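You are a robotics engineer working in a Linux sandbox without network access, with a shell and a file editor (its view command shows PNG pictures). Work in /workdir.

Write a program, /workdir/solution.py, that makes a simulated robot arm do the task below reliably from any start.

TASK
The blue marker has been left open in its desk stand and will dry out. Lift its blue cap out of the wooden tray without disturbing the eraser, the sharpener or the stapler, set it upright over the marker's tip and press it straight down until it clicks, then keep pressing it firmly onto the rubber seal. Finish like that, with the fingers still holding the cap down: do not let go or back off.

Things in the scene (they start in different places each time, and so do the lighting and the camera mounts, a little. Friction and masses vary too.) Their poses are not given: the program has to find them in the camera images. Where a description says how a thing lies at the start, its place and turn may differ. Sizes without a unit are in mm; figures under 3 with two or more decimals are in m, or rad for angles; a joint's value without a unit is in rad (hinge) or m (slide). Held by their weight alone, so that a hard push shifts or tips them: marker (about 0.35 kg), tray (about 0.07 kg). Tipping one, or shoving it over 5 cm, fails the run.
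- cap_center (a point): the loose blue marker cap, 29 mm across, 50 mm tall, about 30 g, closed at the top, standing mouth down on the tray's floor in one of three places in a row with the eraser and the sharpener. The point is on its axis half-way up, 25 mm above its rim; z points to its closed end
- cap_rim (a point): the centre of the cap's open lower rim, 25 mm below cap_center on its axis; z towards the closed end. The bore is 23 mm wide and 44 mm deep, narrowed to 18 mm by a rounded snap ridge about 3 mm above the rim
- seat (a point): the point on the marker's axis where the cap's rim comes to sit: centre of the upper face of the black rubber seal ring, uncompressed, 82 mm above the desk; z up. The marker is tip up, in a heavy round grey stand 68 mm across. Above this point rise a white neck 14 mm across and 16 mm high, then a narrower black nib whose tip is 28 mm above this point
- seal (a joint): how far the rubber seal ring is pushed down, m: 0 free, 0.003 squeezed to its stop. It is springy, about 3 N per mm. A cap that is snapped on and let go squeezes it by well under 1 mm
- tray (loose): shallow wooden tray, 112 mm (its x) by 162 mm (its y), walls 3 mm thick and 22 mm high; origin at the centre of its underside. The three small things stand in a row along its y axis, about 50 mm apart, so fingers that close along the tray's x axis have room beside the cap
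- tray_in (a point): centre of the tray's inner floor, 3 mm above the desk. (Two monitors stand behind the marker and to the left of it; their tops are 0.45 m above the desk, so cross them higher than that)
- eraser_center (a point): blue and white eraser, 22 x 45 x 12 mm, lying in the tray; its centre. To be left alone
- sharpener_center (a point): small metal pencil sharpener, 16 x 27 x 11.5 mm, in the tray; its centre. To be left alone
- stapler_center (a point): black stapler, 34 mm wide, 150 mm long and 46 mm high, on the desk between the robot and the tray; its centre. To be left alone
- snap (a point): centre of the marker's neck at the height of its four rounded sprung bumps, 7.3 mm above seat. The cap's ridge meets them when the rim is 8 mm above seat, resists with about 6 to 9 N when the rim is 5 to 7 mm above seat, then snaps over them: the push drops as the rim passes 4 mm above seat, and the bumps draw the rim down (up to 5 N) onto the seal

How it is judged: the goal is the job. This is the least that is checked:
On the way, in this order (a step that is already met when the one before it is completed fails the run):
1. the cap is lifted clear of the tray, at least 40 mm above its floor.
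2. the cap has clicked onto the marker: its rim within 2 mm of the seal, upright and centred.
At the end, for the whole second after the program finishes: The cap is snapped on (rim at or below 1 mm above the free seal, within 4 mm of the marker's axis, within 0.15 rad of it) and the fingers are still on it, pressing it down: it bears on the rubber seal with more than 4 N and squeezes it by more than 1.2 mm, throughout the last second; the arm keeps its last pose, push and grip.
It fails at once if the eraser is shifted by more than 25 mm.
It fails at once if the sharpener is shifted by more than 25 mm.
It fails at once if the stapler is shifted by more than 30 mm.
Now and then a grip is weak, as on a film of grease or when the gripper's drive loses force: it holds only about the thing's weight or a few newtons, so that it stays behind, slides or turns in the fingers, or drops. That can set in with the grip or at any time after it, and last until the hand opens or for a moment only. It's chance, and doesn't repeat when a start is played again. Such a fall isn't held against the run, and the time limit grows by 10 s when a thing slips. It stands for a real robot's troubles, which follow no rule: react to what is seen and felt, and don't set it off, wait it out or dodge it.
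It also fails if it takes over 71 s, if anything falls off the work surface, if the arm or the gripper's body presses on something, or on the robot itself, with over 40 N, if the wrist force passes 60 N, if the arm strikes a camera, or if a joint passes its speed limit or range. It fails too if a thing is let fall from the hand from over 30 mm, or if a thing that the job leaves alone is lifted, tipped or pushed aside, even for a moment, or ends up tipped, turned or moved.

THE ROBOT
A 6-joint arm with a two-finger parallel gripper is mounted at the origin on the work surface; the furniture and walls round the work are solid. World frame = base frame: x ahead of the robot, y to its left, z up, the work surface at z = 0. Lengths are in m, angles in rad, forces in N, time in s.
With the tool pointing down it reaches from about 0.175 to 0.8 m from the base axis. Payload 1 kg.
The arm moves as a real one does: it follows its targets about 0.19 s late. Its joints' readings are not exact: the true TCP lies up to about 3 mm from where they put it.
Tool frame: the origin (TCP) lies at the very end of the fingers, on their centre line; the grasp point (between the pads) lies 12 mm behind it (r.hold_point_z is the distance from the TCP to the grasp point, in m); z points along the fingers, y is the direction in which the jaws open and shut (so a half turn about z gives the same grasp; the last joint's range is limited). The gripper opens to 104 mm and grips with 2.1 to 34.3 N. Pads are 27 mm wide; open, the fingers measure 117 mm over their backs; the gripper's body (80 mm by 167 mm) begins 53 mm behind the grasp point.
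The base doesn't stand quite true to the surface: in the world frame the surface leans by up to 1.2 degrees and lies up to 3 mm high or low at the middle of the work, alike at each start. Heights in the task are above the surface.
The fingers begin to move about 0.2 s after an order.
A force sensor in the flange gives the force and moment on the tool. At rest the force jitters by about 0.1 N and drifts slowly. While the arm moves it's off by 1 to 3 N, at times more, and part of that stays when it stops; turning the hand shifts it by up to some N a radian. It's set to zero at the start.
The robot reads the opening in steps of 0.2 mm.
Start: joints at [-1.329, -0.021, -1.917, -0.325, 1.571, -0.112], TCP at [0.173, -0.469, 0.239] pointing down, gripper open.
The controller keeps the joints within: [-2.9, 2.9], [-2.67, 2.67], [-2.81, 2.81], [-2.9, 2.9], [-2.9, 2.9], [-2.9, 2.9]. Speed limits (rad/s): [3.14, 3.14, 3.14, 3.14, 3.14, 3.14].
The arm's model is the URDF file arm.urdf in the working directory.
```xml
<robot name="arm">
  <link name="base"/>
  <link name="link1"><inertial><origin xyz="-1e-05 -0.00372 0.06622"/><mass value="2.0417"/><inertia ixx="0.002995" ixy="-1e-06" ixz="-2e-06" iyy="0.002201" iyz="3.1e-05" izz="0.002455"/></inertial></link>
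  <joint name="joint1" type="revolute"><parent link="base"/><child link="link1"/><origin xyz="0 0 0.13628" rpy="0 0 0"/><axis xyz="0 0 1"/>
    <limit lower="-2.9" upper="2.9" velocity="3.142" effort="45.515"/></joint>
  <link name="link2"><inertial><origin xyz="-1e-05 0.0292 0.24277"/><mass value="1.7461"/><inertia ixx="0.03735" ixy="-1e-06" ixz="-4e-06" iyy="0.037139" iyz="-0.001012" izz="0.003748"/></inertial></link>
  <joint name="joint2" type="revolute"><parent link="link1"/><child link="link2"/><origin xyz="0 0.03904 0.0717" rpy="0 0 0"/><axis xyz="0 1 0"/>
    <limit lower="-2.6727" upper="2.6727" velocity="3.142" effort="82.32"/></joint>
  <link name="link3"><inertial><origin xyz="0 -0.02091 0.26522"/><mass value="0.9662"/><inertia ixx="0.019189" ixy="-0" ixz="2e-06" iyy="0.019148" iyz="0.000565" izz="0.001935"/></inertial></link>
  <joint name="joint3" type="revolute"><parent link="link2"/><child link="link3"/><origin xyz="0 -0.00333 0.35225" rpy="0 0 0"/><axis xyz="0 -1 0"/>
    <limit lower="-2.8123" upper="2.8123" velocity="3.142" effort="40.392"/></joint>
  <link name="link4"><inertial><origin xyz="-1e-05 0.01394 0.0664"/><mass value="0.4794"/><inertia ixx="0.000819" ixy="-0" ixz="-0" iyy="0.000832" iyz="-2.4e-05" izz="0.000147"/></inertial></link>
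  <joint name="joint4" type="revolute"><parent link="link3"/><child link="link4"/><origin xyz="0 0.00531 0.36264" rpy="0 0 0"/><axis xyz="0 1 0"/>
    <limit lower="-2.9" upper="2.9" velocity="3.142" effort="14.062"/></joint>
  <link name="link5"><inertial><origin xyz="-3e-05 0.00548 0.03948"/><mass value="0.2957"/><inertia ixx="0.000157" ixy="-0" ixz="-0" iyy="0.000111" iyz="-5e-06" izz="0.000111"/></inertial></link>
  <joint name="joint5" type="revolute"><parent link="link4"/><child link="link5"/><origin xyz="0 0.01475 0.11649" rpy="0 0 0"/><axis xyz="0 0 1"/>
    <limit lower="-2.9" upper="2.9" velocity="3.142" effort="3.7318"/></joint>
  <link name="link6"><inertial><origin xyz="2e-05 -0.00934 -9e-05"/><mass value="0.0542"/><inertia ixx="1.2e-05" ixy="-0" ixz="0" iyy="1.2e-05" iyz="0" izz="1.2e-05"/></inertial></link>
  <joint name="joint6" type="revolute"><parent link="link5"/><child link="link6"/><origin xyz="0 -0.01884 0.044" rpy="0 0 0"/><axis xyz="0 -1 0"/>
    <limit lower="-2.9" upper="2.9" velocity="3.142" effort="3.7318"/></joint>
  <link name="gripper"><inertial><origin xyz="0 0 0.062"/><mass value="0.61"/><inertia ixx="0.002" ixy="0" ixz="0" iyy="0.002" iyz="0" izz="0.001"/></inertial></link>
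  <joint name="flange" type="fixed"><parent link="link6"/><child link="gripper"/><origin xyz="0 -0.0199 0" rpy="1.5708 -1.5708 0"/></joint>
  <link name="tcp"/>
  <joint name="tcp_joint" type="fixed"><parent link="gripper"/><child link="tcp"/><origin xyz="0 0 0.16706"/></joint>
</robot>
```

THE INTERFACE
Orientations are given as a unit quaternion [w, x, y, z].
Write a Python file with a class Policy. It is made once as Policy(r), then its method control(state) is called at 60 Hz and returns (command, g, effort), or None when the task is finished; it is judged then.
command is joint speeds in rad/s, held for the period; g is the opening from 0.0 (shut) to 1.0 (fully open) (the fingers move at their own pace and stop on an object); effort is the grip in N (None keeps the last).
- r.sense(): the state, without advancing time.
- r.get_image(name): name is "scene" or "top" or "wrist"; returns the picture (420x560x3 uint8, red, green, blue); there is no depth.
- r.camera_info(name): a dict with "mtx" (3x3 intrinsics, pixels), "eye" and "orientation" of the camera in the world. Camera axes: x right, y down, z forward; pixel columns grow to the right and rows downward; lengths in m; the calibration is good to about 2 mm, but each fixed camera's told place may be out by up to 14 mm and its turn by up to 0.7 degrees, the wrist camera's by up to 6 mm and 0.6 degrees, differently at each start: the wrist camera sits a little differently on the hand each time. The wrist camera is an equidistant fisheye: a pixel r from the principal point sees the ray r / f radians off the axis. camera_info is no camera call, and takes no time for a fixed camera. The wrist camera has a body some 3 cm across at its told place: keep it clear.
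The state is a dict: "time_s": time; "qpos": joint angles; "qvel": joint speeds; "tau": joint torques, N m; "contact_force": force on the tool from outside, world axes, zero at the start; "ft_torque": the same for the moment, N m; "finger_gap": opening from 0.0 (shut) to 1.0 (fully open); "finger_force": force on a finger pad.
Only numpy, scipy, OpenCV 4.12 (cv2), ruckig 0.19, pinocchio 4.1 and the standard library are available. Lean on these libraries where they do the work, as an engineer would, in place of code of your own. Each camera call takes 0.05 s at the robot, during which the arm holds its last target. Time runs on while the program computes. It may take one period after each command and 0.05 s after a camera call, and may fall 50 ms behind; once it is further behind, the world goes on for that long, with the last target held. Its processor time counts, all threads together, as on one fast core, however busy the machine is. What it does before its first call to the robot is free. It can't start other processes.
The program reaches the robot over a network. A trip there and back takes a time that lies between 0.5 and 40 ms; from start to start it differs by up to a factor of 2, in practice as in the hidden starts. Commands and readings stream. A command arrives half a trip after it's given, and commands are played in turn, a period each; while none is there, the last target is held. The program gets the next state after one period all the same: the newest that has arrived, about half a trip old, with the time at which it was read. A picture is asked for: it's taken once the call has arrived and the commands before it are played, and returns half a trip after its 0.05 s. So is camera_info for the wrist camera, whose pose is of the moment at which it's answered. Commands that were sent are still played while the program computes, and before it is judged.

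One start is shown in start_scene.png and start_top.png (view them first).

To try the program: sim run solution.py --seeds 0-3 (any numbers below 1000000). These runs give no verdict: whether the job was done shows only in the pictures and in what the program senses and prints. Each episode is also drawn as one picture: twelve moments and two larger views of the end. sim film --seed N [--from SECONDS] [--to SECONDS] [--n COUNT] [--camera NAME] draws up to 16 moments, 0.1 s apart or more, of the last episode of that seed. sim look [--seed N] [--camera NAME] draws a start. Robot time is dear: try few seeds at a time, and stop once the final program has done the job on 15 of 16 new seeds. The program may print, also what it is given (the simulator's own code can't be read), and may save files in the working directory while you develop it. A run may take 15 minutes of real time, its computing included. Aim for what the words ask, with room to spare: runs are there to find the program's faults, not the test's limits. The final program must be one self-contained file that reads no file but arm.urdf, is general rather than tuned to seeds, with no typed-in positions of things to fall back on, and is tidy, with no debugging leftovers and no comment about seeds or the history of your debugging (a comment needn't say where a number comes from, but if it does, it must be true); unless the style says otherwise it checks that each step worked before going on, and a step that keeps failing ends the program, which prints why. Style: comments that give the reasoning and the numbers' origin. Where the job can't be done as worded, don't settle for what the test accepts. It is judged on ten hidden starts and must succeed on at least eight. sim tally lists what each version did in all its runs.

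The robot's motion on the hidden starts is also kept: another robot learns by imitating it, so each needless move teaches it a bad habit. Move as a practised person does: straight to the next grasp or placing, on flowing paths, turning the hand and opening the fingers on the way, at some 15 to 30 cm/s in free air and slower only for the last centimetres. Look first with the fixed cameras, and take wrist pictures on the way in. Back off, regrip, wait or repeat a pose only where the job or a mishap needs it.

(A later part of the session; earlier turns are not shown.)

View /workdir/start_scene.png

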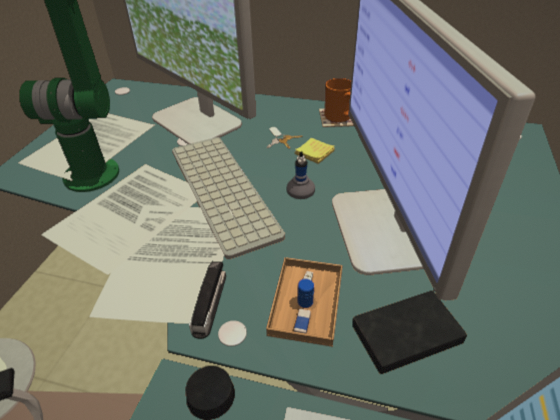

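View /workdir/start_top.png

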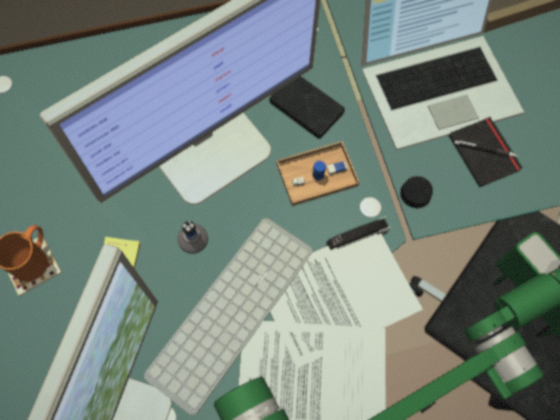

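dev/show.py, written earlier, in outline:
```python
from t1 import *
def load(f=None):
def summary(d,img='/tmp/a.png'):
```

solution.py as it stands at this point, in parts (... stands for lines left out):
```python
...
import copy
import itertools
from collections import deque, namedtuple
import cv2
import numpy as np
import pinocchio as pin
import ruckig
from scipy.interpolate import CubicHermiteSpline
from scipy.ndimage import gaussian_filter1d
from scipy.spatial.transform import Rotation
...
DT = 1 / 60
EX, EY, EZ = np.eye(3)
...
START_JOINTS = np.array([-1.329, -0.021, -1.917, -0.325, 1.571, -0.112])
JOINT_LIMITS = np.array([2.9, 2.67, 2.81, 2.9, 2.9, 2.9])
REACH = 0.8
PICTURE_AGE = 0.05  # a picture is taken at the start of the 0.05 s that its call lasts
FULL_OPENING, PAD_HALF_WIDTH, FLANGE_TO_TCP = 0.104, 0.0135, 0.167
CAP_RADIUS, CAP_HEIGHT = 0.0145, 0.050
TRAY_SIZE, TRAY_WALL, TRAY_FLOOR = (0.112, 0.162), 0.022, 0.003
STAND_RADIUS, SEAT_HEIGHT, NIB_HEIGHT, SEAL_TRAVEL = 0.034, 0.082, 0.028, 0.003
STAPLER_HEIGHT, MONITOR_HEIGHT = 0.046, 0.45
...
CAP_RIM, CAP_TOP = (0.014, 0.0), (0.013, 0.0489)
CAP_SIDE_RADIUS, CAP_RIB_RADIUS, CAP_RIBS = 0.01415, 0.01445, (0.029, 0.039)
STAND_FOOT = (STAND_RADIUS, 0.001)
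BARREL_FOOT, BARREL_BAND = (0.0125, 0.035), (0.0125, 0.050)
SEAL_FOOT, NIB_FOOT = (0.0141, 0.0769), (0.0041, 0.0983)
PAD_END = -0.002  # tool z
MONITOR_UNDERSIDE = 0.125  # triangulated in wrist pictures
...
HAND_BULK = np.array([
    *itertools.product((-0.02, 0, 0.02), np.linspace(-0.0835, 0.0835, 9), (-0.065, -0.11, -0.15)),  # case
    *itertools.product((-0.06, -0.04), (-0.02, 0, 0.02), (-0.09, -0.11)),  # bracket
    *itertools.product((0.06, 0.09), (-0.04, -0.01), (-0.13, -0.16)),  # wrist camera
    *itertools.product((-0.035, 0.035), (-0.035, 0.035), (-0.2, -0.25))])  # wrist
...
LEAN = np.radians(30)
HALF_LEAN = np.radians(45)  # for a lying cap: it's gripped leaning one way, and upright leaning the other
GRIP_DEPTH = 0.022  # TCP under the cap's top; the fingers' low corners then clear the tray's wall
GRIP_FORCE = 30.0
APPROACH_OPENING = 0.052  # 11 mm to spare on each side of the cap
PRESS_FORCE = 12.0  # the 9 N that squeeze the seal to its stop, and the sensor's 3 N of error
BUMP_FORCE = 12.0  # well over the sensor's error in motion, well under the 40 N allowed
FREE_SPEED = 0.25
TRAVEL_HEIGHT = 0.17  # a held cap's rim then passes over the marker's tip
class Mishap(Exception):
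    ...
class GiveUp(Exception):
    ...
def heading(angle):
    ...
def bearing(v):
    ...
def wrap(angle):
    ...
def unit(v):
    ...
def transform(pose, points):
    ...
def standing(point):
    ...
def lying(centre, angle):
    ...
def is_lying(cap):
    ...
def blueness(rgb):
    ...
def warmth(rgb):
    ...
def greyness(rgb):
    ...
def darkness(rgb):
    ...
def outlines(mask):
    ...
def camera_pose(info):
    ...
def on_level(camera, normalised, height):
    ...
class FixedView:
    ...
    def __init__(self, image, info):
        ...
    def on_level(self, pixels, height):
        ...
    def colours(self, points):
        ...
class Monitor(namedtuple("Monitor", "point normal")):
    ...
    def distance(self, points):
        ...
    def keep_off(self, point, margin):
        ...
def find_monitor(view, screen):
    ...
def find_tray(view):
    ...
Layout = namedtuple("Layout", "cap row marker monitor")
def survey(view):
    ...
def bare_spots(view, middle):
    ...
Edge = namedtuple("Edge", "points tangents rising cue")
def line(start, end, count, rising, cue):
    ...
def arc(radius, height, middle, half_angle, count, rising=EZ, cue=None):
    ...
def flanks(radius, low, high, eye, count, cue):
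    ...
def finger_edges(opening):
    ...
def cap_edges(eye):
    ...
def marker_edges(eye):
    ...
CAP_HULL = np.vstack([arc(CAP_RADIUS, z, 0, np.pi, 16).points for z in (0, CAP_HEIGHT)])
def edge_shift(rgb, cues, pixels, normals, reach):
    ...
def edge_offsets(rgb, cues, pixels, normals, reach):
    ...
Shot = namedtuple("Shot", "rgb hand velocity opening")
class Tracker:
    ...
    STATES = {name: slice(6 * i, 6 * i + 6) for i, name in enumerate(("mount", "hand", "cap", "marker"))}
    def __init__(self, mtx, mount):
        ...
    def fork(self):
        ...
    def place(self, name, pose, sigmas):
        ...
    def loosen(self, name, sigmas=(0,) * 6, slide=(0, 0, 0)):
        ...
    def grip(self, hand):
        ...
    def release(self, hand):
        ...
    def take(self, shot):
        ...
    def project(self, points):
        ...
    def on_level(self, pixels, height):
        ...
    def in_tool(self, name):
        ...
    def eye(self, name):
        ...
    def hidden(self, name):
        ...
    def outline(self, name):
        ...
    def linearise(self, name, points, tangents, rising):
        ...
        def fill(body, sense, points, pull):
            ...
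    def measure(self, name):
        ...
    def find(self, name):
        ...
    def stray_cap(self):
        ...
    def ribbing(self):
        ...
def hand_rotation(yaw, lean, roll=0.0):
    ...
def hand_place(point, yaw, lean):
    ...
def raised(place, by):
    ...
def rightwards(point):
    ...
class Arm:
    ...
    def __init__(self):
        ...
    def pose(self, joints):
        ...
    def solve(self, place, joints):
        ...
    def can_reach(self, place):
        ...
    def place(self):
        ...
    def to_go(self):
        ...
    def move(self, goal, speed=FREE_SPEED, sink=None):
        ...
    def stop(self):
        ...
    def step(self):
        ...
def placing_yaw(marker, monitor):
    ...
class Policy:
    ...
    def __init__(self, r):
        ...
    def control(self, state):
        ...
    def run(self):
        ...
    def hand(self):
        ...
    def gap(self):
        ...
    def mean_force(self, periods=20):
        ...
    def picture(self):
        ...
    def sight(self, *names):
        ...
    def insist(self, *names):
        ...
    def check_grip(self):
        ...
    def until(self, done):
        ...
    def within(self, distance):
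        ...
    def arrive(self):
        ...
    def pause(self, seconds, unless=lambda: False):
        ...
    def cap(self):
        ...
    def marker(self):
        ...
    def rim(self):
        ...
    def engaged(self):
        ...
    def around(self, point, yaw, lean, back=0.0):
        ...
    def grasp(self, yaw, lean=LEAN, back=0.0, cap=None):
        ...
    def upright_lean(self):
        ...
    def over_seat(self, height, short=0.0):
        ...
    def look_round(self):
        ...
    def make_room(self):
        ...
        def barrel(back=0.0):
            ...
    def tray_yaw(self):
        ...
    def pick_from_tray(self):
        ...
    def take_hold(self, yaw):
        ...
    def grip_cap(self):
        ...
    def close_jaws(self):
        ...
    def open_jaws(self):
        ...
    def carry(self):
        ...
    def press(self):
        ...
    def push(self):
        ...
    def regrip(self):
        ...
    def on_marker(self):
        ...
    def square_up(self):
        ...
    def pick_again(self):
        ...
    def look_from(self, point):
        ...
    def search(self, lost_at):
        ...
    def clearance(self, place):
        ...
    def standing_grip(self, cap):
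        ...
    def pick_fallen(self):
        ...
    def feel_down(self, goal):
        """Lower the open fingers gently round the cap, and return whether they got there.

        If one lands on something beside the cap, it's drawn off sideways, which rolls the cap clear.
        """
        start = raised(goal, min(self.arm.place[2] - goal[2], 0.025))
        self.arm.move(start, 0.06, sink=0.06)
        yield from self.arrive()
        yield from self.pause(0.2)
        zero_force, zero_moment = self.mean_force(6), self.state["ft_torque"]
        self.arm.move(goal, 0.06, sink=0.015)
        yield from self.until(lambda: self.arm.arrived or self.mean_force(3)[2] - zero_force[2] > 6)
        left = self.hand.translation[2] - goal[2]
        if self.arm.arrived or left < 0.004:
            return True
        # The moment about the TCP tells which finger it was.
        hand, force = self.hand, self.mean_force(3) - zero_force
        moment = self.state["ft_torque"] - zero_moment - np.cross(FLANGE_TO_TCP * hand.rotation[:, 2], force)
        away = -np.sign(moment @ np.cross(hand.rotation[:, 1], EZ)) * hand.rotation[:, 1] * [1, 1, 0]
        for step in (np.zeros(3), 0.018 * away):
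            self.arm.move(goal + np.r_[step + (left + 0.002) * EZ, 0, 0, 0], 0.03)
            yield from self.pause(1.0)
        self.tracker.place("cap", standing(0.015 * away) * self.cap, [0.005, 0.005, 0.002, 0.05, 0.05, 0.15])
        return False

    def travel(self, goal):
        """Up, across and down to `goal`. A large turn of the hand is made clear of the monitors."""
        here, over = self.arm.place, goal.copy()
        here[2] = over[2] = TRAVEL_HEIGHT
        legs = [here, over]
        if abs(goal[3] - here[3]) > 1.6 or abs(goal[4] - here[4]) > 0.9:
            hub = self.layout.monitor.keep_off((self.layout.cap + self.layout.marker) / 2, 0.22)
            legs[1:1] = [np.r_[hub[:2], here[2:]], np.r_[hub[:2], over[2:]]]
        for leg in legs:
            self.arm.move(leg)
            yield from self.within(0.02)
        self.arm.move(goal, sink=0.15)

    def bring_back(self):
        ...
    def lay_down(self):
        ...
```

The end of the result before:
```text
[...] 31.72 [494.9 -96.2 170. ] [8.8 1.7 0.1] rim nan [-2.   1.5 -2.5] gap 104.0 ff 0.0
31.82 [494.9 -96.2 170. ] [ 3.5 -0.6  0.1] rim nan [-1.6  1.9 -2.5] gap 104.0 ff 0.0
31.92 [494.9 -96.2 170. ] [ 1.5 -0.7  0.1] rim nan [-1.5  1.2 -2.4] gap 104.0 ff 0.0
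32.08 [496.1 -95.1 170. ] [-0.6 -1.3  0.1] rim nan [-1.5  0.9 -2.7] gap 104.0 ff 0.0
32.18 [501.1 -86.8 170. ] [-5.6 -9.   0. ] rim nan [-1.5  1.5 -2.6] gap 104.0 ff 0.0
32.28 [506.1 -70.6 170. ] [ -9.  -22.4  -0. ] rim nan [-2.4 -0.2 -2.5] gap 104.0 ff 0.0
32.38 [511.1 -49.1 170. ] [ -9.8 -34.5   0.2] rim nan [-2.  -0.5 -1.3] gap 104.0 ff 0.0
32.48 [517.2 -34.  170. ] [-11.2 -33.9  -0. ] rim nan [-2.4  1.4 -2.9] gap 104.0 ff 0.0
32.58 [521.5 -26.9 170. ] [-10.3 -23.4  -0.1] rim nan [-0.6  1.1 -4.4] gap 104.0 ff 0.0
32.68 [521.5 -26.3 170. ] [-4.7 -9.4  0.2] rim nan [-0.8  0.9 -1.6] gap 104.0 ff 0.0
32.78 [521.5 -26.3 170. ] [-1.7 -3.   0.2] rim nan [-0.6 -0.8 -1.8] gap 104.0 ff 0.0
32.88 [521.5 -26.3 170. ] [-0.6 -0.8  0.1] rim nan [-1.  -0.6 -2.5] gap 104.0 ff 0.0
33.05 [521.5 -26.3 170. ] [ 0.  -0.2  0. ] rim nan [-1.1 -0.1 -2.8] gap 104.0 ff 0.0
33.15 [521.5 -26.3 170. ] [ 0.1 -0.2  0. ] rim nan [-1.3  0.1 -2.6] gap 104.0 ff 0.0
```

```bash
cd /workdir; python - <<'E'
s=open('solution.py').read()
a=s.index("        start = raised(goal, min(self.arm.place[2] - goal[2], 0.025))")
b=s.index("    def travel(self, goal):")
s=s[:a]+'''        height, speed = min(self.arm.place[2] - goal[2], 0.025), 0.015
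        self.arm.move(raised(goal, height), 0.06, sink=0.06)
        yield from self.arrive()
        yield from self.pause(0.2)
        zero_force, zero_moment = self.mean_force(6), self.state["ft_torque"]
        self.arm.move(goal, 0.06, sink=speed)
        for _ in range(round((height / speed + 0.2) / DT)):
            force = self.state["contact_force"] - zero_force
            if force[2] > 5:
                break
            yield
        else:
            return True
        # The moment about the TCP tells which finger it was.
        hand = self.hand
        moment = self.state["ft_torque"] - zero_moment - np.cross(FLANGE_TO_TCP * hand.rotation[:, 2], force)
        away = -np.sign(moment @ np.cross(hand.rotation[:, 1], EZ)) * hand.rotation[:, 1] * [1, 1, 0]
        left = hand.translation[2] - goal[2]
        self.arm.move(raised(goal, left + 0.002), sink=0.06)
        yield from [None] * 40  # until the force has died away
        if left < 0.003:
            return True
        self.arm.move(self.arm.place + np.r_[0.018 * away, 0, 0, 0], 0.03)
        yield from self.pause(1.0)
        self.tracker.place("cap", standing(0.015 * away) * self.cap, [0.005, 0.005, 0.002, 0.05, 0.05, 0.15])
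        return False

'''+s[b:]
open('solution.py','w').write(s)
E
cd dev; cat t1.py | head -30; cat > ld.py <<'E'
from show import *
import itertools, os
os.chdir('/workdir')
for f in ['dev/d/r_223379912.pkl','dev/d/r_223380796.pkl']:
    d=load(f)
    P=S.Policy.__new__(S.Policy); P.arm=S.Arm()
    P.scene=S.FixedView(d['fixed'][0]['im'],d['ci_scene']); P.layout=S.survey(P.scene)
    m=d['meas'][-1]; T=S.Tracker(d['ci_wrist']['mtx'],pin.SE3.Identity());T.poses={k:pin.SE3(v) for k,v in m['poses'].items()};P.tracker=T
    st,pl,_,_=d['log'][-1];P.state=st;P.arm.plan.current_position=pl;P.arm.target=st['qpos']
    if not m['held']: T.grip(P.hand)
    print(f,P.layout.cap,P.layout.marker,P.layout.monitor,pl,np.degrees(P.upright_lean()))
    mid=(P.layout.cap+P.layout.marker)/2
    sp=S.bare_spots(P.scene,mid);print(len(sp),sp[:10])
    err=(P.marker.translation-P.layout.marker)*[1,1,0];desk=P.marker.translation[2]
    for spot in sp[:12]:
        row=[]
        for a in np.radians(np.arange(-150,181,30)):
            cap=S.lying(spot+err+(desk+S.CAP_RADIUS)*S.EZ,S.bearing(spot)+a)
            held=P.hand*P.cap
            yaw=S.wrap(P.arm.place[3]+S.bearing(cap.rotation[:,2])-S.bearing(held.rotation[:,2]))
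            lean=S.wrap(2*(P.upright_lean()-np.pi/2))/2
            goal=S.hand_place(cap.translation-S.hand_rotation(yaw,lean)@P.cap.translation,yaw,lean)
            row.append('%4d/%-4d'%(max(P.clearance(goal)*1e3,-99),max(P.clearance(P.grasp(*P.standing_grip(cap),cap=cap))*1e3,-99)))
        print(spot[:2].round(3),' '.join(row))
    cv2.imwrite('/tmp/%s.png'%f[-8:-4],d['fixed'][0]['im'][...,::-1])
E
python ld.py
```

```text
import sys,time;sys.path.insert(0,'/workdir')
from common import *
import solution as S
from scipy.interpolate import CubicHermiteSpline as H
def se(q): p,R=fk(q);return pin.SE3(R,p)
def draw(T,names,k=4,box=(100,360,190,450)):
    im=cv2.resize(T.shot.rgb.astype('u1'),None,fx=k,fy=k,interpolation=cv2.INTER_CUBIC)
    im=(255*(im/255.)**.7).astype('u1')
    for n in names:
        *mo,cu=T.outline(n)
        if len(cu)==0: continue
        px,no,J=T.linearise(n,*mo);o=S.edge_offsets(T.shot.rgb,cu,px,no,2)
        for p,nn,oo in zip(px,no,o):
            cv2.circle(im,tuple(np.rint((p+.5)*k-.5).astype(int)),2,(255,0,0),-1)
            if np.isfinite(oo): cv2.circle(im,tuple(np.rint((p+nn*oo+.5)*k-.5).astype(int)),1,(0,255,0),-1)
    return im[box[0]*k:box[1]*k,box[2]*k:box[3]*k]
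if __name__=='__main__':
  d=pickle.load(open(glob.glob('d/p2*')[0],'rb'))
  W=[p for p in d['pics'] if p['n']=='wrist'];ci=W[0]['ci']
  T=S.Tracker(ci['mtx'],se(W[0]['after']['qpos']).inverse()*S.camera_pose(ci))
  T.place('cap',pin.SE3(np.eye(3),np.array([.59,-.28,.003])),[.012,.012,.005,.012,.012,.01])
  T.place('marker',pin.SE3(np.eye(3),np.array([.50,.05,0.])),[.012,.012,.005,.012,.012,.01])
  I=[]
  for i,p in enumerate(W):
    b,a=p['before'],p['after'];h=H([b['time_s'],a['time_s']],[b['qpos'],a['qpos']],[b['qvel'],a['qvel']]);t=a['time_s']-float(sys.argv[1])
    T.take(p['im'],se(h(t)),(fk(a['qpos'])[0]-fk(b['qpos'])[0])/.058,b['finger_gap']*.104)
    names=['fingers']+([] if i==0 else ['cap'] if i<9 else ['marker'])
    for n in names:
        t0=time.time();ok=T.measure(n);b_=n if n!='fingers' else 'mount'
        print(i,n,ok,round(T.fit,2),round((time.time()-t0)*1e3),T.poses[b_].translation*1e3,np.degrees(T.poses[b_].rotation[:2,2]),np.sqrt(np.diag(T.cov)[T.STATES[b_]])*1e3,(T.poses['hand'].translation-fk(h(t))[0])*1e3)
dev/d/r_223379912.pkl [ 0.6001 -0.2988  0.003 ] [ 0.5632 -0.006   0.    ] Monitor(point=array([ 0.8091, -0.2637,  0.    ], dtype=float32), normal=array([-0.9347, -0.3555,  0.    ])) [ 0.4966 -0.1576  0.0133 -0.8341 -0.      0.    ] 77.44903516043384
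36 [[ 0.5966 -0.0924  0.    ]
 [ 0.5816 -0.0924  0.    ]
 [ 0.4916 -0.1974  0.    ]
 [ 0.6116 -0.0924  0.    ]
 [ 0.4916 -0.1824  0.    ]
 [ 0.5966 -0.1074  0.    ]
 [ 0.5816 -0.1074  0.    ]
 [ 0.4916 -0.2424  0.    ]
 [ 0.4916 -0.2124  0.    ]
 [ 0.4916 -0.2274  0.    ]]
[ 0.597 -0.092]   -3/-11    17/-11    17/-11    17/0      17/-10   -99/-71    -3/-81    -9/-70    11/-9     -3/-13    11/-9     -9/-11 
[ 0.582 -0.092]   -5/-11    17/-11    17/-11    17/0      17/-99   -99/-57   -10/-66     0/-56    -2/-4     -6/-5     12/-6    -12/-12 
[ 0.492 -0.197]   17/-11    17/-11    17/-11    17/-11    17/0     -99/0      17/0      17/-11    17/-11    17/-11    17/-11    17/-11 
[ 0.612 -0.092]    0/-11    17/-11    17/0      17/0      10/-24   -99/-85     2/-95    -5/-84    10/-21     2/-6      5/-9      4/-11 
[ 0.492 -0.182]   17/-11    17/-11    17/-11    17/-11    17/0     -99/0      17/0      17/-11    17/-11    17/-11    17/-11    17/-11 
[ 0.597 -0.107]    8/-11    17/-11    17/-11    17/0      17/-1    -99/-64     9/-76     0/-66    17/-6     10/-11    17/-7     -1/-11 
[ 0.582 -0.107]    6/-11    17/-11    17/-11    17/0      17/-99   -99/-50     3/-62     8/-53     7/-8      5/-7     17/-11    -1/-11 
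[ 0.492 -0.242]   17/-11    17/-11    17/-11    17/-11    17/0     -99/-99    17/0      17/-11    17/-11    17/-11    17/-11    17/-11 
[ 0.492 -0.212]   17/-11    17/-11    17/-11    17/-11    17/0     -99/0      17/0      17/-11    17/-11    17/-11    17/-11    17/-11 
[ 0.492 -0.227]   17/-11    17/-11    17/-11    17/-11    17/0     -99/-99    17/0      17/-11    17/-11    17/-11    17/-11    17/-11 
[ 0.612 -0.107]   14/-11    17/-11    17/0      17/0      15/-15   -99/-78    14/-89     4/-80    15/-20    16/-4     17/-4      9/-11 
[ 0.597 -0.077]   -6/-11    16/-11    17/-11    17/0      17/-19   -99/-78    -9/-87    -6/-74     8/-13   -10/-10     3/-7    -10/-11 
dev/d/r_223380796.pkl [ 0.6122 -0.2344  0.003 ] [0.5427 0.0616 0.    ] Monitor(point=array([ 0.816 , -0.2702,  0.    ], dtype=float32), normal=array([-0.9284, -0.3715,  0.    ])) [ 0.5691 -0.0698  0.0056 -1.2032  0.      0.    ] 90.63409614741867
45 [[ 0.5775 -0.0414  0.    ]
 [ 0.5925 -0.0714  0.    ]
 [ 0.5775 -0.0264  0.    ]
 [ 0.5625 -0.0264  0.    ]
 [ 0.5925 -0.0864  0.    ]
 [ 0.5775 -0.0564  0.    ]
 [ 0.5925 -0.0564  0.    ]
 [ 0.6075 -0.0864  0.    ]
 [ 0.5625 -0.0414  0.    ]
 [ 0.5475 -0.0264  0.    ]]
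[ 0.577 -0.041]   10/-11    22/-11    11/-11    22/0      22/-21   -99/-76    10/-83    22/-66    22/-8     22/-8     22/-7     12/-11 
[ 0.592 -0.071]   23/-11    22/-11    22/0      22/0      22/-16   -99/-76    22/-85    22/-73    22/-9     22/0      22/-11    20/-11 
[ 0.577 -0.026]    0/-11    22/-11     8/-11    16/0      22/-30   -99/-83     0/-90    20/-69    17/-7     20/-4     22/-6      3/-11 
[ 0.562 -0.026]   -8/-11    19/-11    12/-11    22/0      22/-16    -8/-69   -10/-76    22/-56    11/-6     11/-7     22/-12   -10/-11 
[ 0.592 -0.086]   23/-11    22/-11    22/0      22/0      22/-7    -99/-69    22/-79    22/-69    22/-8     22/0      22/-11    23/-11 
[ 0.577 -0.056]   22/-11    22/-11    19/-11    22/0      22/-12   -99/-69    22/-77    22/-63    22/-5     22/-11    22/-11    23/-11 
[ 0.592 -0.056]   23/-11    22/-11    22/-11    22/0      22/-26   -99/-83    22/-91    22/-76    22/-11    22/-7     22/-11    15/-11 
[ 0.607 -0.086]   20/-11    22/-11    22/0      22/0      22/-21   -99/-83    22/-93    22/-83    22/-21    22/0      23/-11    12/-11 
[ 0.562 -0.041]    5/-11    22/-11    14/-11    22/0      22/-7    -99/-62     4/-70    22/-52    22/-4     22/-4     22/-3      4/-11 
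[ 0.547 -0.026]    3/-11    14/-11     8/-11    22/0      19/-2     -3/-55     0/-62    18/-42    13/-3     10/-8     17/-4     -5/-11 
[ 0.592 -0.041]   16/-11    23/-11    15/-11    21/0      22/-35   -99/-90    16/-97    22/-80    22/-14    22/-8     22/-7      9/-11 
[ 0.577 -0.071]   22/-11    22/-11    22/-11    22/0      22/-2    -99/-62    22/-71    22/-59    22/-3     22/0      22/-11    23/-11
```

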